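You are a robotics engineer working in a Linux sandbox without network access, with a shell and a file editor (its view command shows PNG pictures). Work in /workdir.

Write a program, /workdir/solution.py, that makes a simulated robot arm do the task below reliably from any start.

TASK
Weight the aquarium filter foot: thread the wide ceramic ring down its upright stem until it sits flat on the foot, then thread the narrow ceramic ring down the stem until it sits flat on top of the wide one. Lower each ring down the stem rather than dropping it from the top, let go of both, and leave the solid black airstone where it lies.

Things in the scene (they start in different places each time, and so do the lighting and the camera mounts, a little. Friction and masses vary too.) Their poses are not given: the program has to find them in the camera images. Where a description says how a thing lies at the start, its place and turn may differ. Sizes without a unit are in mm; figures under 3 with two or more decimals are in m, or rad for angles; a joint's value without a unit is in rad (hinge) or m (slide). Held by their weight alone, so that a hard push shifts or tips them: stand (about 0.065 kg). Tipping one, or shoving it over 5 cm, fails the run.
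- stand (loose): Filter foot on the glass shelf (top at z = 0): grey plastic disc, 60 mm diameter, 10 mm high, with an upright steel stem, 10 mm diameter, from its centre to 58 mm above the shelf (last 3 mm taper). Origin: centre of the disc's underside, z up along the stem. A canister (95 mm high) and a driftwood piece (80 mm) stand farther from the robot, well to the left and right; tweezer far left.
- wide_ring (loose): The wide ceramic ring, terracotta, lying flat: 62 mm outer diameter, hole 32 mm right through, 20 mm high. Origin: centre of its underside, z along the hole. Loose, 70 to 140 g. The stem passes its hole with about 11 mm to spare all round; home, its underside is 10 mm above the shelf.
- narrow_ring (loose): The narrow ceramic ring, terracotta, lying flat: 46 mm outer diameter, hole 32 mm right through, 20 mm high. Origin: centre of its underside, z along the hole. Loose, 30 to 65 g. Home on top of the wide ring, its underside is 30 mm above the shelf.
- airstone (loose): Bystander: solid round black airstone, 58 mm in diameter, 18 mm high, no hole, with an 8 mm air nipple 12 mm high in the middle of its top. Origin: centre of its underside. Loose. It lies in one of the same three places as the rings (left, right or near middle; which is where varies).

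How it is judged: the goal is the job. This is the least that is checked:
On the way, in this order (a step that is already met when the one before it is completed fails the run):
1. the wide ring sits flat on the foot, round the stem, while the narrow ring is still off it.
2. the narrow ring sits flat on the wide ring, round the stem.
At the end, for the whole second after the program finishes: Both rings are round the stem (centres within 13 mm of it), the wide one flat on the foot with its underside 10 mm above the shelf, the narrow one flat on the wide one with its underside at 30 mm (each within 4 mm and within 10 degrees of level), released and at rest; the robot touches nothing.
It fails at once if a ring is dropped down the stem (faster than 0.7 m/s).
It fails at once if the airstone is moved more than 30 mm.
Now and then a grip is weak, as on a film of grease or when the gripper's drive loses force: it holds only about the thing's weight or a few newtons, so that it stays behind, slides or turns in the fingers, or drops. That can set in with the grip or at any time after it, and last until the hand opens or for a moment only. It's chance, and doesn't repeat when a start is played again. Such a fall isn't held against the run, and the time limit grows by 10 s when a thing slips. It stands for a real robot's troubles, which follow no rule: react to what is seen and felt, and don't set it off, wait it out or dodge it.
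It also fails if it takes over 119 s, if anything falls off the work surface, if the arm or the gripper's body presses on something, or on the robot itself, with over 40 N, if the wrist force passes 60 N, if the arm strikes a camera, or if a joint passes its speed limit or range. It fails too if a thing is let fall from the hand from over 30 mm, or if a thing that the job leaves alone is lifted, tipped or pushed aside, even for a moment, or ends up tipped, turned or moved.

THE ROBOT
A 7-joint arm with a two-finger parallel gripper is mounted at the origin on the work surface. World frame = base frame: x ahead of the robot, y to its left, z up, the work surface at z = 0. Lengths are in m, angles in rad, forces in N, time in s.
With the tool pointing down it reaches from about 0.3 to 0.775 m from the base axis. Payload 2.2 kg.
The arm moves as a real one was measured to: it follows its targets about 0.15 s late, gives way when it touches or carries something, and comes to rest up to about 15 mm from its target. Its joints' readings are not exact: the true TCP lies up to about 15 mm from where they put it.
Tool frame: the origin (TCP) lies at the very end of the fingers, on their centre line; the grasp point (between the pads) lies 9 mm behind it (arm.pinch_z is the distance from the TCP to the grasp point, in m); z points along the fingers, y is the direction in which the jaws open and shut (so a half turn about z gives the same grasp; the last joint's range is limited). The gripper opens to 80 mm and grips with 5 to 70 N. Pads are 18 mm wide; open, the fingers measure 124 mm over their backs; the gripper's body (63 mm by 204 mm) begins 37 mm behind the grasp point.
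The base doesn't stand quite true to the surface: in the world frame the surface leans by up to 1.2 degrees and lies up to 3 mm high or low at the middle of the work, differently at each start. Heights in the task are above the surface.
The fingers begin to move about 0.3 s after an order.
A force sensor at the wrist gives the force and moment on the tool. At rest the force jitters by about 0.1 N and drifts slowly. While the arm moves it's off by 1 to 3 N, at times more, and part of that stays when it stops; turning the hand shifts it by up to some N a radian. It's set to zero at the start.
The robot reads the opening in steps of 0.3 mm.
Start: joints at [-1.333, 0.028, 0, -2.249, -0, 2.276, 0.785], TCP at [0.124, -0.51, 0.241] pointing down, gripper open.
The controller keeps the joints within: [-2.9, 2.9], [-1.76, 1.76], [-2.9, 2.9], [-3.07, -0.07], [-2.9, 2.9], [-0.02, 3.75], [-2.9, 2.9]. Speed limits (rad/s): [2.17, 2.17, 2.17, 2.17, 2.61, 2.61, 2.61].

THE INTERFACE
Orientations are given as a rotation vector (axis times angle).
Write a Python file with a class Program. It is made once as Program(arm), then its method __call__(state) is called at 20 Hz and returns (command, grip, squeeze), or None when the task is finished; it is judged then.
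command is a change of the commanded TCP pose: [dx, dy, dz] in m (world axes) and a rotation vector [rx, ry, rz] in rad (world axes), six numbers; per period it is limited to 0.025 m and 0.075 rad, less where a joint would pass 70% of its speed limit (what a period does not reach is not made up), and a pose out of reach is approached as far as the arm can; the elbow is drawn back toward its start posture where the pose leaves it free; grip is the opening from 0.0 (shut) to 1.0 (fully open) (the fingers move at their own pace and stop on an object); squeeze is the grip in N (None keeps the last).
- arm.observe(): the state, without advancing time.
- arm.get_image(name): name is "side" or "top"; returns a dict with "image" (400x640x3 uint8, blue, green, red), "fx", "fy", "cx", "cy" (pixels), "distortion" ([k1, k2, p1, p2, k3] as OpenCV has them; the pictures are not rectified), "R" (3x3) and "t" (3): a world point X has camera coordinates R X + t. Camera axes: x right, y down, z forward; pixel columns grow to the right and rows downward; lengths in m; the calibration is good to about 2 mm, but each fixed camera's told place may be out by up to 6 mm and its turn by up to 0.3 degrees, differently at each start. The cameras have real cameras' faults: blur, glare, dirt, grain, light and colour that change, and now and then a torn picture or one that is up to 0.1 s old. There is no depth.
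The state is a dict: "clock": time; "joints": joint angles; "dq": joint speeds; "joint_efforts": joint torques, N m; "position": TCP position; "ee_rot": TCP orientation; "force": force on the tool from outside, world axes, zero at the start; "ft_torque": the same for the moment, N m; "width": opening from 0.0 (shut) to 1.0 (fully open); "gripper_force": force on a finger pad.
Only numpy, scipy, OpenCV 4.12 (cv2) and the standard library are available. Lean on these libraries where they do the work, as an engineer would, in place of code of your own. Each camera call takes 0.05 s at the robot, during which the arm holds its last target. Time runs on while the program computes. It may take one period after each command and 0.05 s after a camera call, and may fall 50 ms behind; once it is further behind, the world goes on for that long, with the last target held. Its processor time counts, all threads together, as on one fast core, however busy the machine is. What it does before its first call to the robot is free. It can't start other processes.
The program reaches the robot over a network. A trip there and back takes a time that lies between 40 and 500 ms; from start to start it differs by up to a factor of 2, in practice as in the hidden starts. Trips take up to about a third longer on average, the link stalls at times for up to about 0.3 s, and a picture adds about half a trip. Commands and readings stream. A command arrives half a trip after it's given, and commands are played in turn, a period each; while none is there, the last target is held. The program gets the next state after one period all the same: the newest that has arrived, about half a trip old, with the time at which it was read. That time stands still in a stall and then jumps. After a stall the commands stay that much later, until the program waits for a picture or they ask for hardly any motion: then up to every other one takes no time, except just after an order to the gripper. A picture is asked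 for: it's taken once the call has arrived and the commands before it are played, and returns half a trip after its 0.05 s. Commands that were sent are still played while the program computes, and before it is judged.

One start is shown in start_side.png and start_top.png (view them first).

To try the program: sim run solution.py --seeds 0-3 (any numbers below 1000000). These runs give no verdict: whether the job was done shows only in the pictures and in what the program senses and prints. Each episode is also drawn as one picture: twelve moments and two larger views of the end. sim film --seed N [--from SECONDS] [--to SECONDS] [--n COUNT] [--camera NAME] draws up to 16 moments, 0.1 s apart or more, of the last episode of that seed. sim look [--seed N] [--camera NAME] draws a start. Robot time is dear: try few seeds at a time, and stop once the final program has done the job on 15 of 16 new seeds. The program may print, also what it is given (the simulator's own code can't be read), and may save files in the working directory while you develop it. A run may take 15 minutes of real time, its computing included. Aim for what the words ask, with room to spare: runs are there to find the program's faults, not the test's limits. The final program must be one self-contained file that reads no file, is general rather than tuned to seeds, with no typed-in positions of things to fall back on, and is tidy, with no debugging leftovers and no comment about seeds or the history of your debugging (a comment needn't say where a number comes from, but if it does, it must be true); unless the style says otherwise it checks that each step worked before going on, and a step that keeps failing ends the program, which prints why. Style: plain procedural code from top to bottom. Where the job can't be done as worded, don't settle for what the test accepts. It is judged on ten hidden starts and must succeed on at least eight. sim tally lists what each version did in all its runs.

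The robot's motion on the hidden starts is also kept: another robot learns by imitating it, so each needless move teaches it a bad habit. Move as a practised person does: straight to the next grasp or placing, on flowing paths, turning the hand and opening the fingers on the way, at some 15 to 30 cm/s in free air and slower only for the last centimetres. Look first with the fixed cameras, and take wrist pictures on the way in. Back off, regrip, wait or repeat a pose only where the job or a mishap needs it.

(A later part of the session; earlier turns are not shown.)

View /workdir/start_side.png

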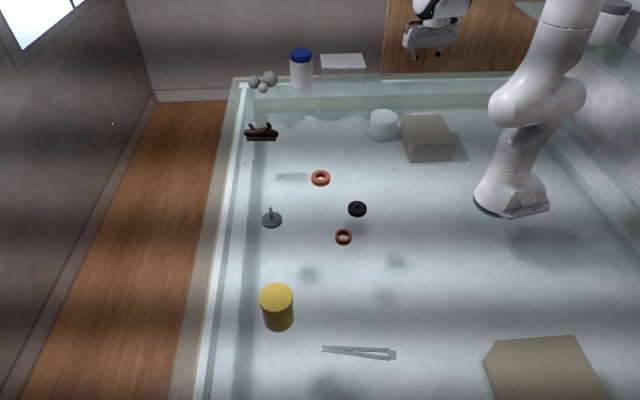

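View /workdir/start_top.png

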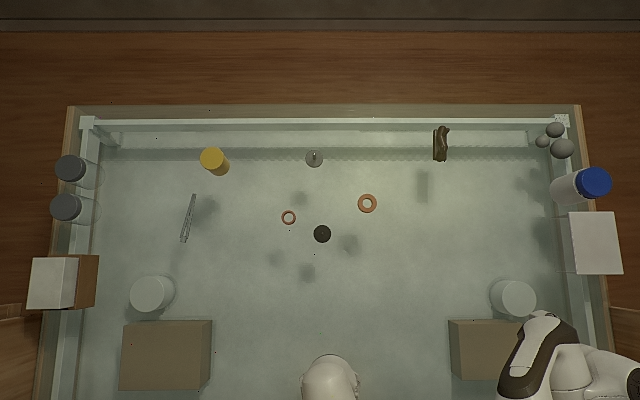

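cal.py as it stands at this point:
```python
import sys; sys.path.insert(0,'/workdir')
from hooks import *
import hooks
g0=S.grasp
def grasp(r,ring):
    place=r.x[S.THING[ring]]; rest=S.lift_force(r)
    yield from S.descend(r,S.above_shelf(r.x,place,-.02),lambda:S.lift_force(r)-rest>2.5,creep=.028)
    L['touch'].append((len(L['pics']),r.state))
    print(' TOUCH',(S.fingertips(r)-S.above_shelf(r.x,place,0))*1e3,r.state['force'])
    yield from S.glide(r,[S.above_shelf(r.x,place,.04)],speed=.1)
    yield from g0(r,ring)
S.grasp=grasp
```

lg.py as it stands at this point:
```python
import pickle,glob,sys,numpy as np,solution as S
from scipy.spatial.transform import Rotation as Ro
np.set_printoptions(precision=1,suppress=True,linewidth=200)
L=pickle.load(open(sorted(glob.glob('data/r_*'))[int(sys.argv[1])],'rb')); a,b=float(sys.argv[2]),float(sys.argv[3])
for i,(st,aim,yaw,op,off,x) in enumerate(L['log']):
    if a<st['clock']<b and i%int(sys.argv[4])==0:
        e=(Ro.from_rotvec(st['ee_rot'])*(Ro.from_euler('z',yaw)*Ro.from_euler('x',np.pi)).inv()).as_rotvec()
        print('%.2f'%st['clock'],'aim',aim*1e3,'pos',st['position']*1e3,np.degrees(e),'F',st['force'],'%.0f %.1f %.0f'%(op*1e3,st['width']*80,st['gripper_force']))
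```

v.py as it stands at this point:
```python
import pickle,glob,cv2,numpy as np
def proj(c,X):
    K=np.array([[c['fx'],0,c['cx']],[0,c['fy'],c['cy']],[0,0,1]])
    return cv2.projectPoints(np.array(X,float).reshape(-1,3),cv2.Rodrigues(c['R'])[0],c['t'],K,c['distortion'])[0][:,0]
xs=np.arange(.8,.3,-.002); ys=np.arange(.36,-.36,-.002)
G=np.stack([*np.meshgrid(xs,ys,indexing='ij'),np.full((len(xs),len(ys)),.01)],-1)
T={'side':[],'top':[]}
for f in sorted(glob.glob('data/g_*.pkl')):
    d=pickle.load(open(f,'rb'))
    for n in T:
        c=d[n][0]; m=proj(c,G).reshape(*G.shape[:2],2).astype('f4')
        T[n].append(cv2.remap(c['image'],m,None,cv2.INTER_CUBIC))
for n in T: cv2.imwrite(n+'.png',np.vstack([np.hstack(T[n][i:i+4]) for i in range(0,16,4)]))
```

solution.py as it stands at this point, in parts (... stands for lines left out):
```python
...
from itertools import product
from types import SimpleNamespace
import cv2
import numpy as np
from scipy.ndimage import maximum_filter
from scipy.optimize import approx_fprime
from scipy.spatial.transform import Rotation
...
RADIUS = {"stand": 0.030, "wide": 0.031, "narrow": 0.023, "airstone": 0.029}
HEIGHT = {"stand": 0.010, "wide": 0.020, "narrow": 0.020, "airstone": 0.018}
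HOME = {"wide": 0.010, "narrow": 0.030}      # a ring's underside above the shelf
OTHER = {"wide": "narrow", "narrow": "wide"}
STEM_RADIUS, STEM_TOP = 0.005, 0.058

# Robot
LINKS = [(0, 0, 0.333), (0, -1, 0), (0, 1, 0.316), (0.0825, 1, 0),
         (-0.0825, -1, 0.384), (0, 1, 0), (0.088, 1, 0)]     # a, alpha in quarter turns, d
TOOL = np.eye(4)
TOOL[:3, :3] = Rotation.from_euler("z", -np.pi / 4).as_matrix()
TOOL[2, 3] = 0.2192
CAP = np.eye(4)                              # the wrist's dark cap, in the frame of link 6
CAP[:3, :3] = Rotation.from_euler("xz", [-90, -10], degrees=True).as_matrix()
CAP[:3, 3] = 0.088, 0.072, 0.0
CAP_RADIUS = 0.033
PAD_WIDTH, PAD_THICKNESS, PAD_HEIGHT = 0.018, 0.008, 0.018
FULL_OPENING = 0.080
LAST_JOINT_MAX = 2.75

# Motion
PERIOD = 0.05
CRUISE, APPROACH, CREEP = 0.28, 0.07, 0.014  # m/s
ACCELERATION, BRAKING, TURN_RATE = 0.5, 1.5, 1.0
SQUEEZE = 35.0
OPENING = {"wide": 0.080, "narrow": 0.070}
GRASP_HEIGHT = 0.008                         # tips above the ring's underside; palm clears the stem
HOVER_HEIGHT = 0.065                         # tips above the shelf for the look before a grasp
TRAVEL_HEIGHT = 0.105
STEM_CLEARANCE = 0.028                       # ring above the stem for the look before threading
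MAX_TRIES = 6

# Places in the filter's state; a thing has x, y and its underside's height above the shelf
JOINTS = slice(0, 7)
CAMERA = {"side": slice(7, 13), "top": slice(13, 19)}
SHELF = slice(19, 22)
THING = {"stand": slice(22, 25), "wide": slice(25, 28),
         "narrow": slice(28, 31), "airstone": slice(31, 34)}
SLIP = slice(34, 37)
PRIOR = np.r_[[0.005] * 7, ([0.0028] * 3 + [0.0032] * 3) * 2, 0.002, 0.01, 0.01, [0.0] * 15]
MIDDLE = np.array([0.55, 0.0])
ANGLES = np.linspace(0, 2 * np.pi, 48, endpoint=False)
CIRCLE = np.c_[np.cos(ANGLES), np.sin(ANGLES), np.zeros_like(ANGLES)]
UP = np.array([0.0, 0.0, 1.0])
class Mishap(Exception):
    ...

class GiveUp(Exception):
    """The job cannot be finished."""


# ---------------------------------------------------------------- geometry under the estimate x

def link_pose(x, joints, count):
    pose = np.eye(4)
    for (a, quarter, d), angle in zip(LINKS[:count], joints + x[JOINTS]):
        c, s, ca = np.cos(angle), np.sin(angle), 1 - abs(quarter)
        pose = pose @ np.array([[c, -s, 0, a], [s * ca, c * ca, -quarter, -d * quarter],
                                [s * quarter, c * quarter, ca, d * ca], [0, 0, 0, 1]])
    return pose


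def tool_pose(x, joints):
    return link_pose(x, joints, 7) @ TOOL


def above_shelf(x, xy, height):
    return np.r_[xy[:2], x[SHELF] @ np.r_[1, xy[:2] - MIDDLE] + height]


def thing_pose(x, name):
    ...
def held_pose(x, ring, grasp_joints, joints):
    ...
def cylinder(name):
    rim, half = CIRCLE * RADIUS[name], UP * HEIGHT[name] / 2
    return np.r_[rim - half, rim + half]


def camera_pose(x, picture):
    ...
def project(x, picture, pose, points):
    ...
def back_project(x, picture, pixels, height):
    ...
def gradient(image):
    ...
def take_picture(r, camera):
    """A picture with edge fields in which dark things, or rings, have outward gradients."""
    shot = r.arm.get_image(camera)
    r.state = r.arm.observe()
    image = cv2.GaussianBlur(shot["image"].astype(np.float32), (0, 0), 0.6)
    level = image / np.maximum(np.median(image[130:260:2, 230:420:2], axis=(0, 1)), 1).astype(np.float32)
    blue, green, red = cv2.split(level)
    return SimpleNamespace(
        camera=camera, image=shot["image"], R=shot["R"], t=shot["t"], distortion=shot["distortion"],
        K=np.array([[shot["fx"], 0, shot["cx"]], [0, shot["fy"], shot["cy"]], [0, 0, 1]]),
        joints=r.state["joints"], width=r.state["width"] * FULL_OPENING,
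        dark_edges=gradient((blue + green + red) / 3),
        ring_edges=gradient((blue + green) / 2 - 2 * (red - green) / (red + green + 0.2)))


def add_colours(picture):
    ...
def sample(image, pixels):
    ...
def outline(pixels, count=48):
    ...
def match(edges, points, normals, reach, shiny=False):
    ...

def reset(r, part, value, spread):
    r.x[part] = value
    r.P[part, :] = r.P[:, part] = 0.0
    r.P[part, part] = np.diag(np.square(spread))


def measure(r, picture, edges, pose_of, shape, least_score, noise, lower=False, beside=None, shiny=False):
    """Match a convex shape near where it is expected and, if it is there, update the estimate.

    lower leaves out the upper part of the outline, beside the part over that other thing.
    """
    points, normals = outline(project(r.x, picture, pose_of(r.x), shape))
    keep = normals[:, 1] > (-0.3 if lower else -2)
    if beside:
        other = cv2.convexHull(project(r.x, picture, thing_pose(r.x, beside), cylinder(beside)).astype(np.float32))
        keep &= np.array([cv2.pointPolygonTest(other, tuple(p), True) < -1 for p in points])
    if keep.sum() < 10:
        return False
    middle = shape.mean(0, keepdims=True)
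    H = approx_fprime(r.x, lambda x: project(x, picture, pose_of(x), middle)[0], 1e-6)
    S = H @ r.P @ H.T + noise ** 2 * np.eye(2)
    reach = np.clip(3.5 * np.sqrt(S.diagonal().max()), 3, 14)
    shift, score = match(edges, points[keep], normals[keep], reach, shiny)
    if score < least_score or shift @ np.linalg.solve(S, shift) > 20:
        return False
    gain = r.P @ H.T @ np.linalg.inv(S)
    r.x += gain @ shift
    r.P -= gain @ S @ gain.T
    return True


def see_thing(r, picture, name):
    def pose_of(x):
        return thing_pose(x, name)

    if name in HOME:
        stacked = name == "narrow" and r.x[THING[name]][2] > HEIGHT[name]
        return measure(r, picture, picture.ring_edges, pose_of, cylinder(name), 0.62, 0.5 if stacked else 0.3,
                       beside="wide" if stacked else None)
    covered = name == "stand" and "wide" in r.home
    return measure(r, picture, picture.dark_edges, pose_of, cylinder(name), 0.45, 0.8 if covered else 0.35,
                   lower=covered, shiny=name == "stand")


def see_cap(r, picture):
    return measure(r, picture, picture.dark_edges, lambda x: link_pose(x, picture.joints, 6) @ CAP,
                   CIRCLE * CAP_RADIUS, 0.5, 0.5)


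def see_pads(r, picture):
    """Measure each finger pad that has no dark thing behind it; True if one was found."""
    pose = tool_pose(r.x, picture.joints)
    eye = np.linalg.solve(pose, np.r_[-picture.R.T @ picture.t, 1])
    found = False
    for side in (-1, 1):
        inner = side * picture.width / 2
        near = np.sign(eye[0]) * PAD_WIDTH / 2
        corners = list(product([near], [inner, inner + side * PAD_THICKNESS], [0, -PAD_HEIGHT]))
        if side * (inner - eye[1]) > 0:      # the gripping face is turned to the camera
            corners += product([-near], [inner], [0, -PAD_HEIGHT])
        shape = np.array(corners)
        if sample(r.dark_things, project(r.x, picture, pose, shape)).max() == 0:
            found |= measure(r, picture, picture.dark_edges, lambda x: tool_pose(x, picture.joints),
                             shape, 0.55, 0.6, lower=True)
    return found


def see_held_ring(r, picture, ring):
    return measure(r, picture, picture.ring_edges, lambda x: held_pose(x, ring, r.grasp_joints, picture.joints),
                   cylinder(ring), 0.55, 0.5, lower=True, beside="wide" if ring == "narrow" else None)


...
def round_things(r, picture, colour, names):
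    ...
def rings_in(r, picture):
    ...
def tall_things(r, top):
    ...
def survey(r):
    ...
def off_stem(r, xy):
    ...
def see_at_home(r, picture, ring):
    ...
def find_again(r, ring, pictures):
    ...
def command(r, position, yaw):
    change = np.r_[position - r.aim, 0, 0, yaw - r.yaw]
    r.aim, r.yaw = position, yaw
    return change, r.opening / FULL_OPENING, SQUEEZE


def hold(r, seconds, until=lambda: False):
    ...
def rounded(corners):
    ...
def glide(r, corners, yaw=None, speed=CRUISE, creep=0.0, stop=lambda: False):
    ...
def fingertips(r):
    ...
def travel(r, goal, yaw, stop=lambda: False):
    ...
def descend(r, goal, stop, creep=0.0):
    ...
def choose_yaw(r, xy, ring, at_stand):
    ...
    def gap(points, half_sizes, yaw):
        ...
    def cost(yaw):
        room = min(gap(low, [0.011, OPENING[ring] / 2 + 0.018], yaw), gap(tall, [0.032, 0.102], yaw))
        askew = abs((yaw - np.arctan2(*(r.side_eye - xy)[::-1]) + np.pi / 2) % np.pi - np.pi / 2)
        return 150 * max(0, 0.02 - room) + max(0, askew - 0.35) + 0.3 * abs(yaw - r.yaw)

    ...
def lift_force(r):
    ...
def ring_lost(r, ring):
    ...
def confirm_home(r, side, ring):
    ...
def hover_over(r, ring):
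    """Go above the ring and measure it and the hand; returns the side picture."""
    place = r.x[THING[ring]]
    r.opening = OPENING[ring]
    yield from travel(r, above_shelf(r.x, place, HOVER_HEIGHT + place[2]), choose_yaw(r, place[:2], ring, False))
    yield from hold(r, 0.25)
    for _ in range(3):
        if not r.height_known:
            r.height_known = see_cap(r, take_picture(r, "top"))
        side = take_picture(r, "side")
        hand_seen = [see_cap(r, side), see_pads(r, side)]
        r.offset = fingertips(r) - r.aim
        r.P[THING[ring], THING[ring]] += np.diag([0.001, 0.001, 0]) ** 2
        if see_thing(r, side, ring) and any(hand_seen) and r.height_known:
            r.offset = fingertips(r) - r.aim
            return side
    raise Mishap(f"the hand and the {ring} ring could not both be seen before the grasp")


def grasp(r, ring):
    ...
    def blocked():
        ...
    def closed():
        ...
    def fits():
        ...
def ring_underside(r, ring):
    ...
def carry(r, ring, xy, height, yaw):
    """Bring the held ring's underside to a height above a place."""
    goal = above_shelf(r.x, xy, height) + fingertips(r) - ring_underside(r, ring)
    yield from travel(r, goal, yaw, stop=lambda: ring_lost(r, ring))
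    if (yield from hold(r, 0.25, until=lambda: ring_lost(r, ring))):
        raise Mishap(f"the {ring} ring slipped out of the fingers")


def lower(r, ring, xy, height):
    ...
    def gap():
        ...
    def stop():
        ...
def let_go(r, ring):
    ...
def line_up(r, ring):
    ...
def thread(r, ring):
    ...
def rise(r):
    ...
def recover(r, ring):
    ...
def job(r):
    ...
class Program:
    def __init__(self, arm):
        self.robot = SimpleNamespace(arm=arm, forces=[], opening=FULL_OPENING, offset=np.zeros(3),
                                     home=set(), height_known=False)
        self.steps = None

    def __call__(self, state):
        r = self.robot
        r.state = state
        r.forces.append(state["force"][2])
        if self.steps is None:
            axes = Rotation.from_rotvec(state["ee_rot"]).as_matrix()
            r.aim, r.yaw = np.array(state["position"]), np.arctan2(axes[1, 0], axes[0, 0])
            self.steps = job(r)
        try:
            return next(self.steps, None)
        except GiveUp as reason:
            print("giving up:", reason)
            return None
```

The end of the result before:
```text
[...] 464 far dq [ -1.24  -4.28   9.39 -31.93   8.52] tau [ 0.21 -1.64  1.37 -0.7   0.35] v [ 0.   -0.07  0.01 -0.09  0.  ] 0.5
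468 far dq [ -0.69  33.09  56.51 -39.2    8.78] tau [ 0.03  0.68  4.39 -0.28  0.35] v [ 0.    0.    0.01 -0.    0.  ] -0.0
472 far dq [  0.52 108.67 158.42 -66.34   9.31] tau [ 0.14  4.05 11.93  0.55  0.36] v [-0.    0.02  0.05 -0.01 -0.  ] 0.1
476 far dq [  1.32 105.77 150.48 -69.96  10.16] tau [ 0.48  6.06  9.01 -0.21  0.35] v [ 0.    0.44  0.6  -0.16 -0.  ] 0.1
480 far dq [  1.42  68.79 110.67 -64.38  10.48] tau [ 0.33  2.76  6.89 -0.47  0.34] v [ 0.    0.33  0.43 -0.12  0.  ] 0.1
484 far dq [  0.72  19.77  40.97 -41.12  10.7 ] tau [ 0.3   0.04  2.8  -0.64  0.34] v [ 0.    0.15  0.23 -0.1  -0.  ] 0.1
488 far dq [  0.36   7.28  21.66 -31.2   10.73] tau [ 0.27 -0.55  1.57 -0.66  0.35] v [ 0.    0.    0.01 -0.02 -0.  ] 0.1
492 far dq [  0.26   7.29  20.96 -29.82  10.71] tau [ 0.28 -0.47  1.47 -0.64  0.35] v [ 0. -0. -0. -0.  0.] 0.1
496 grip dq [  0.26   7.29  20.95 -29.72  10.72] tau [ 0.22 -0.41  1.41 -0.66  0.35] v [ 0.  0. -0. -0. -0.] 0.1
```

```bash
cd /workdir; cat > ov.py <<'E'
import pickle,glob,sys,numpy as np,cv2
rows=[]
for k in sys.argv[1:]:
    L=pickle.load(open(sorted(glob.glob('data/r_*'))[int(k)],'rb')); T=[]
    for i,p in enumerate(L['pics']):
        M=[m for m in L['meas'] if m['pic']==i and 'cap' not in m['nm']]
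        if i<2 or not M: continue
        c=M[0]['uv']; x,y=int(c[0])-22,int(c[1])-(32 if 'stand' in M[0]['nm'] else 18); z=7
        im=cv2.resize(p['image'][y:y+48,x:x+44],None,fx=z,fy=z,interpolation=2)
        for m in M:
            for q in (m.get('pts',np.zeros((0,2)))-[x,y]+.5)*z: cv2.circle(im,(int(q[0]),int(q[1])),1,(0,255,0) if m['ok'] else (0,0,255),-1)
        T.append(im)
    rows.append(np.hstack(T))
w=max(r.shape[1] for r in rows)
cv2.imwrite('v.png',np.vstack([np.pad(r,((0,0),(0,w-r.shape[1]),(0,0))) for r in rows]))
E
python3 ov.py -2 -1
```

View /workdir/v.png

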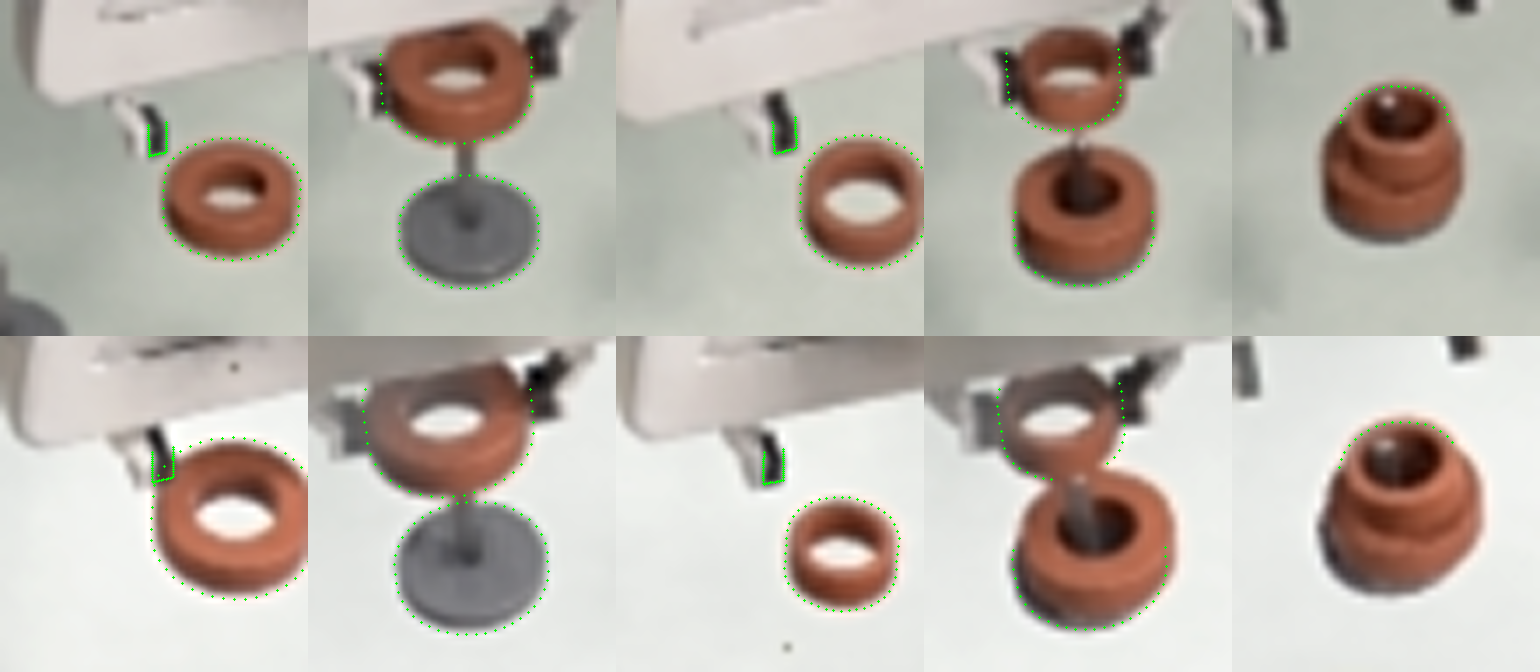

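```bash
cd /workdir; cat > inset.py <<'E'
import pickle,glob,numpy as np,solution as S,cv2
from types import SimpleNamespace as NS
O={}
for f in sorted(glob.glob('data/g_*.pkl')):
    d=pickle.load(open(f,'rb')); r=NS(arm=NS(get_image=lambda c:d[c][0],observe=lambda:d['st']),home=set()); S.survey(r)
    for c in('side','top'):
        p=S.take_picture(r,c)
        for n in S.THING:
            pts,nr=S.outline(S.project(r.x,p,S.thing_pose(r.x,n),S.cylinder(n))); e=p.ring_edges if n in S.HOME else p.dark_edges
            pts=pts+S.match(e,pts,nr,3)[0]; a=np.arange(-1,1.5,.05)
            O.setdefault((c,n),[]).append(a[np.argmax([(cv2.remap(e,(pts-k*nr).astype('f4')[None],None,2)[0]*nr).sum() for k in a])])
for k,v in O.items(): print(k,'%.2f %.2f'%(np.mean(v),np.std(v)))
E
python3 inset.py
python3 - <<'E'
s=open('solution.py').read()
def rep(a,b,n=1):
    global s
    assert s.count(a)>=1,a
    s=s.replace(a,b)
rep('''LAST_JOINT_MAX = 2.75
''','''LAST_JOINT_MAX = 2.75
TOOL_STIFFNESS = np.diag([750, 750, 750, 15, 15, 15])        # at the flange
JOINT_STIFFNESS = np.diag([40, 30, 50, 25, 35, 25, 10])
JOINT_FRICTION = np.array([0, 1.6, 0, 1.0, 0, 0.8, 0])       # N m; only the joints that matter
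''')
rep('''OPENING = {"wide": 0.080, "narrow": 0.070}
''','')
rep('OPENING[ring]','FULL_OPENING')
rep('''    r.opening = FULL_OPENING
    yield from travel(r, above''','''    yield from travel(r, above''')
rep('''def link_pose(x, joints, count):
    pose = np.eye(4)
    for (a, quarter, d), angle in zip(LINKS[:count], joints + x[JOINTS]):
        c, s, ca = np.cos(angle), np.sin(angle), 1 - abs(quarter)
        pose = pose @ np.array([[c, -s, 0, a], [s * ca, c * ca, -quarter, -d * quarter],
                                [s * quarter, c * quarter, ca, d * ca], [0, 0, 0, 1]])
    return pose


def tool_pose(x, joints):
    return link_pose(x, joints, 7) @ TOOL
''','''def link_poses(x, joints):
    poses = [np.eye(4)]
    for (a, sa, d), angle in zip(LINKS, joints + x[JOINTS]):
        c, s, ca = np.cos(angle), np.sin(angle), 1 - abs(sa)
        poses.append(poses[-1] @ np.array([[c, -s, 0, a], [s * ca, c * ca, -sa, -d * sa],
                                           [s * sa, c * sa, ca, d * ca], [0, 0, 0, 1]]))
    return np.array(poses[1:])


def tool_pose(x, joints):
    return link_poses(x, joints)[6] @ TOOL


def jacobian(links, depth):
    """Jacobian of the point that lies this far along the last joint's axis."""
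    axes, origins = links[:, :3, 2], links[:, :3, 3]
    return np.c_[np.cross(axes, origins[6] + depth * axes[6] - origins), axes].T
''')
rep('link_pose(x, picture.joints, 6) @ CAP','link_poses(x, picture.joints)[5] @ CAP')
rep('# a, alpha in quarter turns, d','# a, sin(alpha), d\nFLANGE = 0.107')
rep('''    change = np.r_[position - r.aim, 0, 0, yaw - r.yaw]
    r.aim, r.yaw = position, yaw
''','''    """Step to a pose, leading it by as much as friction holds the joints back.

    Without the lead the hand drifts sideways by a centimetre whenever it turns from down to up.
    """
    links = link_poses(r.x, r.state["joints"])
    at_tips, at_flange = jacobian(links, TOOL[2, 3]), jacobian(links, FLANGE)
    turns = np.linalg.pinv(at_tips) @ np.r_[position - r.aim, 0, 0, yaw - r.yaw]
    r.joint_sense = np.clip(r.joint_sense + np.clip(turns / 0.0015, -0.6, 0.6), -1, 1)
    stiffness = at_flange.T @ TOOL_STIFFNESS @ at_flange + JOINT_STIFFNESS
    lead = at_tips @ np.linalg.solve(stiffness, JOINT_FRICTION * r.joint_sense)
    place = position + lead[:3]
    turn = Rotation.from_rotvec(lead[3:]) * Rotation.from_euler("xz", [np.pi, yaw])
    change = np.r_[place - r.sent_place, (turn * r.sent_turn.inv()).as_rotvec()]
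    r.aim, r.yaw, r.sent_place, r.sent_turn = position, yaw, place, turn
''')
rep('''            axes = Rotation.from_rotvec(state["ee_rot"]).as_matrix()
            r.aim, r.yaw = np.array(state["position"]), np.arctan2(axes[1, 0], axes[0, 0])
''','''            r.sent_place, r.sent_turn = np.array(state["position"]), Rotation.from_rotvec(state["ee_rot"])
            r.aim, r.yaw = r.sent_place, r.sent_turn.as_euler("xyz")[2]
''')
rep('home=set(), height_known=False','joint_sense=np.zeros(7), home=set(), height_known=False')
rep('hold(r, 0.25','hold(r, 0.3')
open('solution.py','w').write(s)
E
```

```text
('side', 'stand') 0.24 0.15
('side', 'wide') 0.62 0.10
('side', 'narrow') 0.74 0.07
('side', 'airstone') 0.76 0.08
('top', 'stand') 0.15 0.03
('top', 'wide') 0.29 0.05
('top', 'narrow') 0.23 0.05
('top', 'airstone') 0.39 0.07
```

```bash
cd /workdir; python3 - <<'E'
s=open('solution.py').read()
def rep(a,b):
    global s
    assert s.count(a)>=1,a
    s=s.replace(a,b)
rep('''    rim, half = CIRCLE * RADIUS[name], UP * HEIGHT[name] / 2
''','''    """A thing's rims as the cameras show them: blur makes dark things look a little smaller."""
    rim, half = CIRCLE * (RADIUS[name] - 0.0013), UP * (HEIGHT[name] / 2 - 0.0008)
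''')
rep('lower=False, beside=None','downward=-1.0, beside=None')
rep('''    lower leaves out the upper part of the outline, beside the part over that other thing.''',
'''    Only that part of the outline counts whose normal points down in the picture by at least
    `downward`, and which does not lie over the thing named `beside`.''')
rep('keep = normals[:, 1] > (-0.3 if lower else -2)','keep = normals[:, 1] >= downward - 1e-6')
rep('''0.8 if covered else 0.35,
                   lower=covered,''','''1.0 if covered else 0.35,
                   downward=0.3 if covered else -1.0,''')
rep('0.55, 0.6, lower=True','0.55, 0.6, downward=-0.3')
rep('0.55, 0.5, lower=True','0.5, 0.6, downward=0.3')
open('solution.py','w').write(s)
E
python3 off.py | cut -c1-60 | head -16; sim run cal.py --seeds 3,5,8,11
```

```text
0 [2] 0.14 [ 0.2 -1.4 10.6] [1.9 8.4 6.2] [-78.2 -78.2 -82.9
1 [2] 0.30 [ 0.4 -8.4  0.3] [1.9 7.2 5.7] [-83.3 -83.3 -85.9
2 [2] 0.31 [-0.5  2.5 11.3] [1.9 7.1 5.8] [-77.9 -77.9 -82.3
3 [2] 0.38 [-0.2 -4.5  0.8] [1.9 8.6 5.8] [58.6 60.5 60.5 60
4 [2] 0.38 [-0.3  6.  -3.6] [1.9 8.1 6.3] [-77.5 -77.5 -77.5
5 [2] 0.39 [-0.1 -3.5 11.8] [1.9 6.6 5.9] [-72.2 -72.2 -87.8
6 [2] 0.36 [-0.2 -1.4 -2.2] [1.9 9.2 6. ] [-80.7 -80.7 -80.7
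7 [2] 0.36 [-0.1 -2.6  8.4] [1.9 9.4 6.1] [-76.4 -76.4 -76.4
8 [2] 0.37 [ -0.6 -11.8   1.5] [1.9 6.3 5.5] [-88.6 -88.6 -8
9 [2] 0.34 [ 0.4 -1.8 -1.7] [1.9 9.1 5.9] [-80.3 -91.6 -91.6
10 [2] 0.35 [ -0.4 -11.    3.4] [1.9 6.8 5.7] [-82.6 -82.6 -
11 [2] 0.35 [ 0.1  0.1 -4.4] [1.9 9.2 6.9] [-76.4 -54.3 -43.
12 [2] 0.35 [  0.5 -10.7   7.3] [1.9 6.8 5.7] [-87.6 -87.6 -
13 [2] 0.37 [-0.3  2.1 -4.6] [1.9 9.5 6.5] [-83.  -83.  -87.
14 [2] 0.35 [ 0.2  1.2 -4.2] [1.9 9.4 5.5] [-68.  -72.2 -79.
15 [2] 0.38 [-0.1  1.2  7.9] [1.9 9.3 5.8] [-81.2 -99.9 -92.
seed 3: ran (28.14 s, 0.13 s of it while the program computed)
  peaks (forces smoothed over 0.04 s; joint_speed as a share of its limit): {'wrist_N': 18.95, 'joint_speed': 0.44}
  printed:
      4.7 top cap: ok [0.6 0.3] 0.88
      5.1 side cap: ok [0.  1.1] 0.81
      5.1 side pads:-1 ok [0.6 0.1] 0.83
      5.1 side pads:1 ok [ 0.5 -0.1] 0.83
      5.1 side thing:wide ok [-0.   0.1] 0.91
     TOUCH [-2.5 -0.9  1.6] [-7.4 -1.7 10.8]
     hover err [ -1.   -1.5 -57.2] kin [-3.2 -1.1 -2.7] dq [-0.6  3.3 -0.7 -3.   0.7 -2.7  0. ]
     9.2 grasped wide tips-ring [-0.8 -0.8  9.4] w 61.7 F [ 0.1  0.  -0.5] yaw -77
      11.8 side cap: ok [-0.2  0.7] 0.82
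      11.8 side thing:stand ok [-0.  -0.3] 0.78
      11.8 side held_ring: ok [-0.2  0.9] 0.87
     over stem [ 0.6 -2.8 25.1] slip [-0.1 -0.   2.1]
     13.8 seated [-2.5  0.5  0.7] F [-0.6  0.1  1.9]
      16.7 side cap: ok [ 0.1 -0.1] 0.81
      16.7 side pads:-1 ok [-0.5 -0.2] 0.82
      16.7 side pads:1 ok [-0. -0.] 0.82
      16.7 side thing:narrow ok [-0. -0.] 0.90
      16.7 side thing:wide ok [0.4 0.3] 0.87
     TOUCH [1.1 0.2 1.7] [-2.8  0.6  3.8]
     hover err [  3.9  -0.4 -51.1] kin [-3.1  0.9 -3.9] dq [ 0.5  4.4 -0.5 -3.2  1.  -0.9  0.2]
     21.0 grasped narrow tips-ring [2.9 0.  9. ] w 45.2 F [ 0.1 -0.  -0.3] yaw -77
      23.2 side cap: ok [-0.   0.1] 0.81
      23.2 side thing:stand ok [-0.   0.1] 0.83
      23.2 side held_ring: ok [-0.4  0.5] 0.89
     over stem [ 3.4  2.5 26.9] slip [-0.  -0.1  1.2]
     24.8 seated [-1.1 -0.3  1.9] F [-0.6  0.6  2.3]
      26.7 side thing:narrow ok [0.2 0.1] 0.90
    both rings are on the stem
seed 5: ran (33.11 s, 0.13 s of it while the program computed)
  peaks (forces smoothed over 0.04 s; joint_speed as a share of its limit): {'wrist_N': 17.11, 'joint_speed': 0.5}
  printed:
      4.9 top cap: ok [-1.5  1.4] 0.89
      5.5 side cap: ok [-0.5  0.5] 0.82
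      5.5 side pads:-1 ok [-0.5  0.2] 0.78
      5.5 side pads:1 ok [-0.4  0.2] 0.81
      5.5 side thing:wide ok [-0.1  0.1] 0.88
     TOUCH [ 0.1 -0.3  0.4] [-1.4  0.4  2.7]
     hover err [  0.2  -0.5 -64.2] kin [-1.3  2.  -2.4] dq [ 0.7  3.1  1.1 -2.5  0.5  1.7  0. ]
     10.0 grasped wide tips-ring [ 1.7 -1.3  9.2] w 61.4 F [-0.1  0.1  0.5] yaw -72
      13.2 side cap: ok [0.3 0.4] 0.79
      13.2 side thing:stand ok [-0.1 -0.1] 0.79
      13.2 side held_ring: ok [0.3 0.3] 0.86
     over stem [ 0.5  0.7 27.3] slip [-0.1  0.   0.7]
     15.2 seated [-1.4 -1.4  2.6] F [-0.8 -0.1  2.3]
      19.4 side cap: ok [-0.5 -0.3] 0.77
      19.4 side pads:-1 ok [ 0.7 -0.9] 0.81
      19.4 side pads:1 ok [ 0.7 -0.6] 0.81
      19.4 side thing:narrow ok [-0.  -0.1] 0.89
      19.4 side thing:wide ok [ 0.1 -0. ] 0.86
     TOUCH [1.2 0.4 2.4] [-4.4 -1.9  8.5]
     hover err [  1.1   0.3 -62.6] kin [-4.5 -0.2 -2.9] dq [ 1.7  4.1  1.8 -5.1  1.3  0.7  0.2]
     24.1 grasped narrow tips-ring [2.6 0.6 8.1] w 45.5 F [-0.1 -0.2  0.3] yaw -88
      27.3 side cap: ok [0.4 0.6] 0.82
      27.3 side thing:stand ok [-0.5 -0.1] 0.81
      27.3 side held_ring: ok [-0.2  0.2] 0.58
     over stem [ 4.8  1.2 25.9] slip [-0.  -0.   0.3]
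     29.1 seated [-2.4  1.1  1.3] F [-0.3 -0.3  1.5]
      31.6 side thing:narrow ok [0.4 1.2] 0.88
    both rings are on the stem
seed 8: ran (35.03 s, 0.17 s of it while the program computed)
  peaks (forces smoothed over 0.04 s; joint_speed as a share of its limit): {'wrist_N': 16.45, 'joint_speed': 0.32}
  printed:
      4.5 top cap: ok [1.3 1.1] 0.88
      5.0 side cap: ok [-0.8  0.9] 0.61
      5.0 side pads:-1 ok [-0.1  0.3] 0.75
      5.0 side pads:1 ok [0.5 0.3] 0.80
      5.0 side thing:wide ok [-0.  -0.1] 0.89
     TOUCH [ 1.6 -1.2  1.6] [-3.3  1.3  8.2]
     hover err [  1.8  -1.5 -62.1] kin [-3.  -1.1 -2.2] dq [-2.2  3.1 -2.  -1.9  1.1 -1.   0.3]
     9.2 grasped wide tips-ring [ 3.2 -1.6  9. ] w 59.8 F [0.1 0.2 0. ] yaw -80
      12.6 side cap: ok [0.7 0.4] 0.75
      12.6 side thing:stand ok [ 0.1 -0. ] 0.79
      12.6 side held_ring: ok [ 1.2 -0.4] 0.89
     over stem [ 3.4 -0.3 27.8] slip [-0.1  0.2 -0.8]
     14.7 seated [-2.3 -2.2  1.1] F [-1.  -0.1  2.9]
      18.4 side cap: ok [0.3 0.6] 0.78
      18.4 side pads:-1 ok [-0.4  0.3] 0.81
      18.4 side pads:1 ok [0.4 0.3] 0.77
      18.4 side thing:narrow ok [-0.   0.1] 0.90
      18.4 side thing:wide ok [ 1.  -0.5] 0.81
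     TOUCH [-2.2  1.2  1.1] [-2.9  0.5  4.1]
     hover err [ -1.6   1.5 -61.8] kin [-2.8  1.1 -3.7] dq [-0.6  5.2  1.3 -1.8  2.4 -1.4  0.5]
     22.9 grasped narrow tips-ring [-0.5  1.5  8.1] w 44.8 F [-0.2  0.2  0.1] yaw -91
      25.9 side cap: ok [-0.1  0.1] 0.75
      25.9 side thing:stand ok [-0.4  0.1] 0.88
      25.9 side held_ring: NO None 0.00
      26.6 side cap: ok [0.1 0.2] 0.75
      26.6 side thing:stand ok [-0.3  0.1] 0.88
      26.6 side held_ring: NO None 0.00
     over stem [-4.1 -0.2 -8.1] slip [0. 0. 0.]
     30.0 seated [ 1.9  1.1 -0.3] F [-1.3  0.2  6.2]
    the narrow ring would not go on as it was held
      33.5 side thing:narrow ok [0.6 1.3] 0.85
    both rings are on the stem
seed 11: ran (31.92 s, 0.13 s of it while the program computed)
  peaks (forces smoothed over 0.04 s; joint_speed as a share of its limit): {'wrist_N': 21.06, 'joint_speed': 0.43}
  printed:
      5.2 top cap: ok [0.6 0.8] 0.79
      5.8 side cap: ok [-0.2 -0. ] 0.77
      5.8 side pads:-1 ok [ 0.7 -0. ] 0.78
      5.8 side pads:1 ok [1.1 0.1] 0.78
      5.8 side thing:wide ok [-0.  -0.1] 0.88
     TOUCH [ 0.9 -0.5  1.1] [-7.7 -1.1 12. ]
     hover err [  1.2  -0.2 -61.8] kin [-2.8 -1.1 -1.8] dq [-0.9  1.7 -0.5 -3.   1.2 -2.8  0.4]
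     10.3 grasped wide tips-ring [ 2.4 -0.1  9.4] w 61.4 F [-0.4 -0.   1.6] yaw -83
      12.9 side cap: ok [-0.5  0.5] 0.78
      12.9 side thing:stand ok [-0.  -0.1] 0.79
      12.9 side held_ring: ok [-0.5  0.5] 0.88
     over stem [ 1.9 -1.4 27. ] slip [-0.  -0.1  1.4]
     15.0 seated [0.1 0.4 0.1] F [-0.6  0.1  1.9]
      18.7 side cap: ok [-0.1 -0.3] 0.74
      18.7 side pads:-1 ok [ 0.3 -0.1] 0.76
      18.7 side pads:1 ok [ 0.9 -0. ] 0.78
      18.7 side thing:narrow ok [-0.1 -0.1] 0.88
      18.7 side thing:wide ok [-0.2  1.2] 0.86
     TOUCH [ 1.  -0.3  1.5] [-5.9 -2.   9.7]
     hover err [  1.2  -0.6 -62.1] kin [-3.7 -0.8 -2.2] dq [-0.2  2.1  1.1 -4.2  2.2 -2.8  0.7]
     23.4 grasped narrow tips-ring [2.6 0.1 8.4] w 45.5 F [ 0.  -0.1  0.4] yaw -88
      26.3 side cap: ok [-0.2  0.6] 0.77
      26.3 side thing:stand ok [-0.1 -0.2] 0.84
      26.3 side held_ring: ok [-0.3  0.5] 0.88
     over stem [ 3.2 -0.2 26.5] slip [-0.  -0.1  1.4]
     28.1 seated [-0.8  0.7  0. ] F [-1.2  0.2  3.6]
      30.4 side thing:narrow ok [-0.   0.6] 0.86
    both rings are on the stem
seed 3 drawn, picture: /workdir/pics/film_23_3.png
seed 5 drawn, picture: /workdir/pics/film_23_5.png
seed 8 drawn, picture: /workdir/pics/film_23_8.png
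seed 11 drawn, picture: /workdir/pics/film_23_11.png
4 run
```

```bash
cd /workdir; cat > hole.py <<'E'
import pickle,glob,numpy as np,solution as S,cv2
from types import SimpleNamespace as NS
np.set_printoptions(precision=1,suppress=True)
T=[]
for f in sorted(glob.glob('data/r_*')):
    L=pickle.load(open(f,'rb')); x=L['log'][-1][5]; row=[]
    side=[p for p in L['pics'] if p['camera']=='side']
    for p in side[-3:]:
        r=NS(arm=NS(get_image=lambda c:dict(image=p['image'],R=p['R'],t=p['t'],distortion=p['distortion'],fx=p['K'][0,0],fy=p['K'][1,1],cx=p['K'][0,2],cy=p['K'][1,2]),observe=lambda:p['st']))
        q=S.take_picture(r,'side'); pose=np.eye(4); pose[:3,3]=S.above_shelf(x,x[S.THING['stand']],.05)
        pts,n=S.outline(S.project(x,q,pose,S.CIRCLE*.015)); sh,sc=S.match(q.dark_edges,pts,n,6); print(sh,'%.2f'%sc,end=' | ')
        a,b=(pts.mean(0)-[18,14]).astype(int); im=cv2.resize(p['image'][b:b+36,a:a+36],None,fx=7,fy=7,interpolation=2)
        for u in (pts+sh-[a,b]+.5)[::3]*7: cv2.circle(im,(int(u[0]),int(u[1])),1,(0,255,0),-1)
        row.append(im)
    print(); T.append(np.vstack(row))
cv2.imwrite('v.png',np.hstack(T[-7:]))
E
python3 hole.py; python3 lg.py -1 8 18 2
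```

View /workdir/v.png

```text
[0.4 5.3] 0.71 | [0.5 5.4] 0.72 | [1.4 0.2] 0.77 | 
[2.4 5.4] 0.75 | [2.4 5.4] 0.73 | [1.8 0.1] 0.80 | 
[0.9 5. ] 0.78 | [0.8 5. ] 0.77 | [-0.5 -0.3] 0.80 | 
[1.3 3.9] 0.77 | [1.4 4. ] 0.72 | [1.2 0.4] 0.79 | 
[0.1 5.1] 0.73 | [0.3 5.1] 0.66 | [ 0.5 -0.4] 0.69 | 
[1.3 3.8] 0.73 | [1.3 3.8] 0.74 | [1.3 3.8] 0.73 | 
8.01 aim [ 454.7 -186.2   30.1] pos [ 457.5 -190.    37.9] [-0.6 -0.  -0.4] F [-0.1  0.4  1. ] 80 80.1 0
8.10 aim [ 454.7 -186.2   23.1] pos [ 456.6 -189.7   47.2] [-0.7  0.  -0.4] F [-0.3  0.5  1.1] 80 80.1 0
8.22 aim [ 454.7 -186.2   18.4] pos [ 455.1 -188.5   52.5] [-0.7  0.  -0.4] F [-0.5 -0.   1.2] 80 80.1 0
8.31 aim [ 454.7 -186.2   18.1] pos [ 454.  -187.4   50.1] [-0.5  0.2 -0.4] F [0.2 0.2 1.1] 0 80.1 0
8.42 aim [ 454.7 -186.2   18.1] pos [ 452.9 -186.    42. ] [-0.2  0.3 -0.4] F [-0.1  0.6  0. ] 0 80.1 0
8.48 aim [ 454.7 -186.2   18.1] pos [ 452.6 -185.7   35.8] [-0.1  0.3 -0.4] F [-0.2  0.5 -0.7] 0 80.1 0
8.62 aim [ 454.7 -186.2   18.1] pos [ 453.1 -186.    24. ] [ 0.   0.3 -0.5] F [-0.1  0.2  0.6] 0 80.1 0
8.72 aim [ 454.7 -186.2   18.1] pos [ 453.9 -186.3   17.2] [ 0.   0.3 -0.5] F [ 0.4  0.2 -0.7] 0 80.1 0
8.81 aim [ 454.7 -186.2   18.1] pos [ 454.7 -186.6   13.5] [ 0.1  0.3 -0.5] F [ 0.2  0.5 -0.5] 0 80.1 0
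8.88 aim [ 454.7 -186.2   18.1] pos [ 455.4 -186.8   12.8] [ 0.   0.3 -0.5] F [ 0.3  0.4 -0.4] 0 80.1 0
9.03 aim [ 454.7 -186.2   18.1] pos [ 456.4 -187.1   13.2] [ 0.   0.2 -0.5] F [ 0.3  0.1 -0. ] 0 77.3 0
9.10 aim [ 454.7 -186.2   18.1] pos [ 456.5 -187.1   13.2] [ 0.   0.2 -0.5] F [ 0.   0.1 -0.1] 0 70.9 0
9.19 aim [ 454.7 -186.2   18.1] pos [ 456.4 -187.2   13.2] [ 0.   0.2 -0.5] F [ 0.1  0.1 -0.1] 0 62.0 0
9.32 aim [ 454.7 -186.2   20.8] pos [ 456.4 -187.3   13.2] [-0.   0.2 -0.5] F [-0.4  0.2  1.9] 0 59.8 35
9.40 aim [ 454.7 -186.2   28.6] pos [ 456.4 -187.3   13.2] [-0.   0.2 -0.5] F [-0.6  0.3  2.6] 0 59.8 35
9.50 aim [ 454.7 -186.2   41.3] pos [ 456.4 -187.3   13.2] [-0.   0.2 -0.5] F [-0.8  0.5  2.6] 0 59.8 35
9.62 aim [ 454.7 -186.2   59.1] pos [ 456.5 -187.3   13.2] [-0.   0.2 -0.5] F [-0.8  0.4  2.7] 0 59.8 35
9.72 aim [ 455.3 -182.7   79.7] pos [ 456.5 -187.3   13.2] [-0.   0.2 -0.5] F [-0.7  0.5  2.7] 0 59.8 35
9.82 aim [ 457.5 -170.4   96.7] pos [ 456.7 -187.4   13.6] [-0.1  0.2 -0.4] F [ 0.3  0.2 -1.5] 0 59.8 35
9.91 aim [ 461.4 -148.9  110. ] pos [ 457.1 -187.8   16.7] [-0.2  0.1 -0.1] F [-0.2  0.2 -2. ] 0 59.8 35
10.02 aim [ 466.2 -122.7  118.4] pos [ 457.5 -188.5   27.1] [-0.3  0.   0.5] F [-0.2  0.2 -1.9] 0 59.8 35
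10.11 aim [471.1 -95.5 123. ] pos [ 458.6 -189.6   41.6] [-0.4  0.   1.3] F [-0.5  0.5 -1.9] 0 59.8 35
10.21 aim [476.1 -68.  125.3] pos [ 460.  -190.2   62.2] [-0.6  0.1  2.4] F [-0.2 -0.8 -1.9] 0 59.8 35
10.32 aim [481.1 -40.5 126.1] pos [ 461.5 -184.1   85.9] [-0.7  0.2  3.9] F [ 0.7 -1.1 -0.8] 0 59.8 35
10.41 aim [486.1 -12.9 126.1] pos [ 463.6 -168.1  102.7] [-0.5  0.2  6. ] F [-0.1 -0.6 -0. ] 0 59.8 35
10.53 aim [491.1  14.6 126.1] pos [ 467.9 -135.   117.2] [-0.4  0.2  7.6] F [-0.4  0.2 -0.5] 0 59.8 35
10.62 aim [496.   42.2 126. ] pos [ 471.5 -105.7  123.1] [-0.3  0.2  8.5] F [0.3 1.1 0.1] 0 59.8 35
10.71 aim [501.   69.7 125.7] pos [474.9 -78.2 125.7] [-0.3 -0.   8.9] F [ 0.1  0.4 -0.2] 0 59.8 35
10.82 aim [506.   97.3 125. ] pos [478.4 -48.3 126.2] [-0.2 -0.1  8.6] F [-0.3  0.1 -1.3] 0 59.8 35
10.91 aim [510.7 123.2 123.8] pos [480.3 -23.5 126.4] [-0.1 -0.2  8. ] F [-0.9 -0.5 -1.7] 0 59.8 35
11.02 aim [514.5 144.3 122. ] pos [482.3   6.2 127.5] [ 0.  -0.3  7. ] F [ 0.1  0.4 -1.8] 0 59.8 35
11.02 aim [517.4 160.3 119.7] pos [482.3   6.2 127.5] [ 0.  -0.3  7.1] F [ 0.1  0.4 -1.8] 0 59.8 35
11.02 aim [519.4 170.9 116.4] pos [482.3   6.2 127.5] [ 0.  -0.3  7.2] F [ 0.1  0.4 -1.8] 0 59.8 35
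11.32 aim [519.9 173.9 110.6] pos [498.7  89.1 129.7] [ 0.5 -1.6  3.5] F [ 0.4  2.1 -0.2] 0 59.8 35
11.42 aim [519.9 173.9 104.9] pos [504.5 103.6 125. ] [ 0.8 -1.4  2.9] F [ 0.6  3.3 -1.1] 0 59.8 35
11.53 aim [519.9 173.9 104.1] pos [508.1 104.9 119.5] [ 0.9 -1.1  2.4] F [ 0.2 -2.  -1.9] 0 59.8 35
11.62 aim [519.9 173.9 104.1] pos [512.1 112.9 118.5] [ 0.9 -1.   1.9] F [ 0.5 -2.3 -1.3] 0 59.8 35
11.68 aim [519.9 173.9 104.1] pos [515.2 127.5 119.1] [ 1.  -1.1  1.6] F [ 0.5 -1.2 -0.8] 0 59.8 35
11.82 aim [519.9 173.9 104.1] pos [518.3 161.  118.2] [ 1.2 -1.3  1.4] F [-0.1  0.9 -0.1] 0 59.8 35
12.64 aim [518.5 174.  101.7] pos [522.3 175.7  97.9] [ 0.7 -0.2  0.8] F [-0.1  0.2 -1. ] 0 59.8 35
12.74 aim [516.6 174.2  95.3] pos [522.4 175.4  97.9] [ 0.6 -0.2  0.8] F [ 0.1  0.2 -1.1] 0 59.8 35
12.85 aim [516.5 174.2  88.3] pos [522.4 175.3  97.9] [ 0.6 -0.2  0.8] F [-0.   0.2 -1. ] 0 59.8 35
12.95 aim [516.5 174.2  81.3] pos [522.4 175.3  97.9] [ 0.6 -0.2  0.8] F [-0.   0.2 -1. ] 0 59.8 35
13.05 aim [516.5 174.2  74.3] pos [522.4 175.3  97.9] [ 0.6 -0.2  0.8] F [ 0.1  0.2 -1.1] 0 59.8 35
13.14 aim [516.5 174.2  67.3] pos [522.  175.2  97.5] [ 0.6 -0.1  0.8] F [ 0.9  0.3 -0.6] 0 59.8 35
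13.23 aim [516.5 174.2  60.3] pos [518.9 174.6  95. ] [0.4 0.2 0.9] F [-0.1 -0.1 -1.1] 0 59.8 35
13.35 aim [516.5 174.2  53.3] pos [514.8 173.9  88.6] [0.1 0.7 1. ] F [-0.6  0.1 -1.1] 0 59.8 35
13.44 aim [516.5 174.2  46.3] pos [514.1 173.7  82.2] [0.1 0.8 1. ] F [-0.3  0.2 -0.3] 0 59.8 35
13.54 aim [516.5 174.2  39.2] pos [513.8 173.5  74.4] [0.1 0.8 1. ] F [ 0.4 -0.4 -1.1] 0 59.8 35
13.62 aim [516.5 174.2  33.1] pos [514.2 173.5  68.2] [0.2 0.8 1. ] F [ 0.2  0.2 -0.3] 0 59.8 35
13.75 aim [516.5 174.2  31.1] pos [514.9 173.7  59.4] [0.2 0.8 0.9] F [-0.2  0.5 -0.8] 0 59.8 35
13.85 aim [516.5 174.2  29.7] pos [514.9 173.8  52.3] [0.2 0.8 0.9] F [ 0.1  0.1 -0.3] 0 59.8 35
13.95 aim [516.5 174.2  28.2] pos [514.8 173.8  45.3] [0.2 0.9 0.9] F [-0.1  0.4 -1.1] 0 59.8 35
14.05 aim [516.5 174.2  26.8] pos [514.8 173.8  38.4] [0.2 0.8 1. ] F [-0.6  0.6 -1.3] 0 59.8 35
14.15 aim [516.5 174.2  25.4] pos [514.8 173.7  31.6] [0.1 0.8 1. ] F [-0.6 -0.1 -1.5] 0 59.8 35
14.25 aim [516.5 174.2  23.9] pos [515.2 173.8  26.7] [0.1 0.8 1. ] F [ 0.1  0.3 -1.4] 0 59.8 35
14.35 aim [516.5 174.2  22.5] pos [516.  174.   24.5] [0.1 0.7 1. ] F [-0.   0.4 -1. ] 0 59.8 35
14.45 aim [516.5 174.2  21.1] pos [516.5 174.   23.9] [0.  0.7 1. ] F [ 0.2  0.2 -0.9] 0 59.8 35
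14.53 aim [516.5 174.2  19.6] pos [516.5 173.9  23.5] [-0.   0.7  1. ] F [ 0.1  0.3 -0.7] 0 59.8 35
14.65 aim [516.5 174.2  18.2] pos [516.8 174.   23.3] [-0.1  0.6  1.1] F [-0.7  0.1  1.6] 0 59.8 35
14.74 aim [516.5 174.2  18.2] pos [516.9 174.   23.2] [-0.1  0.5  1.1] F [-1.  -0.1  2.9] 80 59.8 35
14.85 aim [516.5 174.2  23.4] pos [517.2 174.1  23.1] [-0.1  0.4  1.1] F [-1.3 -0.   4.1] 80 59.8 35
14.93 aim [516.5 174.2  28.8] pos [517.4 174.1  23.1] [-0.1  0.3  1.1] F [-1.5 -0.1  5.5] 80 59.8 35
15.01 aim [516.5 174.2  29.4] pos [517.6 174.2  23. ] [-0.1  0.3  1.1] F [-1.8 -0.3  6.7] 80 59.8 35
15.15 aim [516.5 174.2  29.4] pos [517.9 174.3  22.9] [-0.1  0.2  1. ] F [-1.9 -0.3  8.5] 80 59.8 35
15.22 aim [516.5 174.2  29.4] pos [518.  174.3  22.9] [-0.1  0.1  1. ] F [-2.2 -0.3  9.2] 80 59.8 35
15.33 aim [516.5 174.2  29.4] pos [518.  174.4  23.1] [-0.2  0.1  0.9] F [0.4 0.7 0.8] 80 59.8 35
15.45 aim [516.5 174.2  29.4] pos [517.1 173.9  23.9] [-0.2  0.2  0.8] F [-0.4  0.3 -0.2] 80 62.6 0
15.55 aim [516.5 174.2  32.2] pos [516.8 173.6  26.3] [-0.2  0.1  0.8] F [0.1 0.6 0.3] 80 71.2 0
15.64 aim [516.5 174.2  39.9] pos [516.5 173.4  28.2] [-0.2  0.1  0.7] F [0.  0.4 0.4] 80 78.2 0
15.73 aim [516.5 174.2  52.7] pos [516.1 173.4  28.9] [-0.3  0.1  0.7] F [-0.1  0.1  0. ] 80 79.8 0
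15.81 aim [516.5 173.7  70.1] pos [515.7 173.3  28.8] [-0.3  0.2  0.6] F [ 0.   0.2 -0. ] 80 79.8 0
15.94 aim [517.5 165.8  85.9] pos [515.4 173.2  28.5] [-0.3  0.2  0.6] F [0.1 0.3 0.1] 80 80.1 0
16.03 aim [519.7 148.1  98.4] pos [515.6 173.2  28.8] [-0.3  0.2  0.5] F [-0.1  0.1 -0.4] 80 80.1 0
16.14 aim [522.8 123.1 107.1] pos [516.5 173.5  32.1] [-0.3  0.1  0.4] F [-0.4  0.4 -1.1] 80 80.1 0
16.23 aim [526.2  95.8 112.1] pos [518.1 173.8  39.9] [-0.3 -0.   0.4] F [ 0.  -0.2 -1. ] 80 80.1 0
16.34 aim [529.6  68.2 114.8] pos [520.6 174.1  56. ] [-0.4 -0.1  0.2] F [ 0.4  0.7 -0.7] 80 80.1 0
16.44 aim [533.1  40.4 115.9] pos [522.5 171.4  75.1] [-0.6 -0.2 -0.1] F [-0.1  2.  -0.1] 80 80.1 0
16.55 aim [536.5  12.6 116. ] pos [523.6 158.1  94. ] [-1.  -0.2 -0.4] F [-0.4  1.9  0.4] 80 80.1 0
16.64 aim [540.  -15.2 115.6] pos [525.  136.2 105.3] [-1.2 -0.1 -0.5] F [-0.5  1.6  0.2] 80 80.1 0
16.74 aim [543.4 -43.  114.7] pos [527.8 105.  112.5] [-1.3 -0.2 -0.7] F [0.5 0.8 0.9] 80 80.1 0
16.85 aim [546.8 -70.6 112.7] pos [530.2  71.2 115.3] [-1.2 -0.1 -0.9] F [-0.2 -0.1 -0.2] 80 80.1 0
16.95 aim [549.8 -94.5 109.6] pos [532.3  43.1 115.9] [-1.  -0.  -0.9] F [0.2 1.1 0.8] 80 80.1 0
17.04 aim [ 552.1 -113.2  105.2] pos [533.7  18.5 116. ] [-0.9  0.  -0.8] F [0.2 0.5 1.2] 80 80.1 0
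17.15 aim [ 553.7 -125.8   98.9] pos [534.1 -10.8 116.2] [-0.8  0.  -0.8] F [-0.1  1.  -0.1] 80 80.1 0
17.25 aim [ 554.1 -129.4   90.2] pos [534.6 -38.2 117.5] [-0.8 -0.1 -0.8] F [-0.3  0.3  1.5] 80 80.1 0
17.34 aim [ 554.1 -129.4   80.7] pos [536.4 -62.9 118.3] [-0.8 -0.4 -0.8] F [-0.4  0.6  0.9] 80 80.1 0
17.43 aim [ 554.1 -129.4   76.3] pos [539.7 -86.  115.9] [-0.9 -0.5 -0.8] F [ 0.3 -0.1  1.1] 80 80.1 0
17.55 aim [ 554.1 -129.4   76. ] pos [ 546.4 -110.2  108.7] [-0.9 -0.4 -0.7] F [-0.5 -0.9  0.3] 80 80.1 0
17.60 aim [ 554.1 -129.4   76. ] pos [ 549.2 -118.2  104.8] [-1.  -0.4 -0.7] F [-0.4 -1.   0.3] 80 80.1 0
17.74 aim [ 554.1 -129.4   76. ] pos [ 552.6 -132.    92.1] [-1.   0.3 -0.6] F [ 0.2 -0.1  0.1] 80 80.1 0
17.84 aim [ 554.2 -129.1   75.3] pos [ 552.8 -133.    82.2] [-1.   0.7 -0.5] F [ 0.3  0.3 -0.5] 80 80.1 0
```

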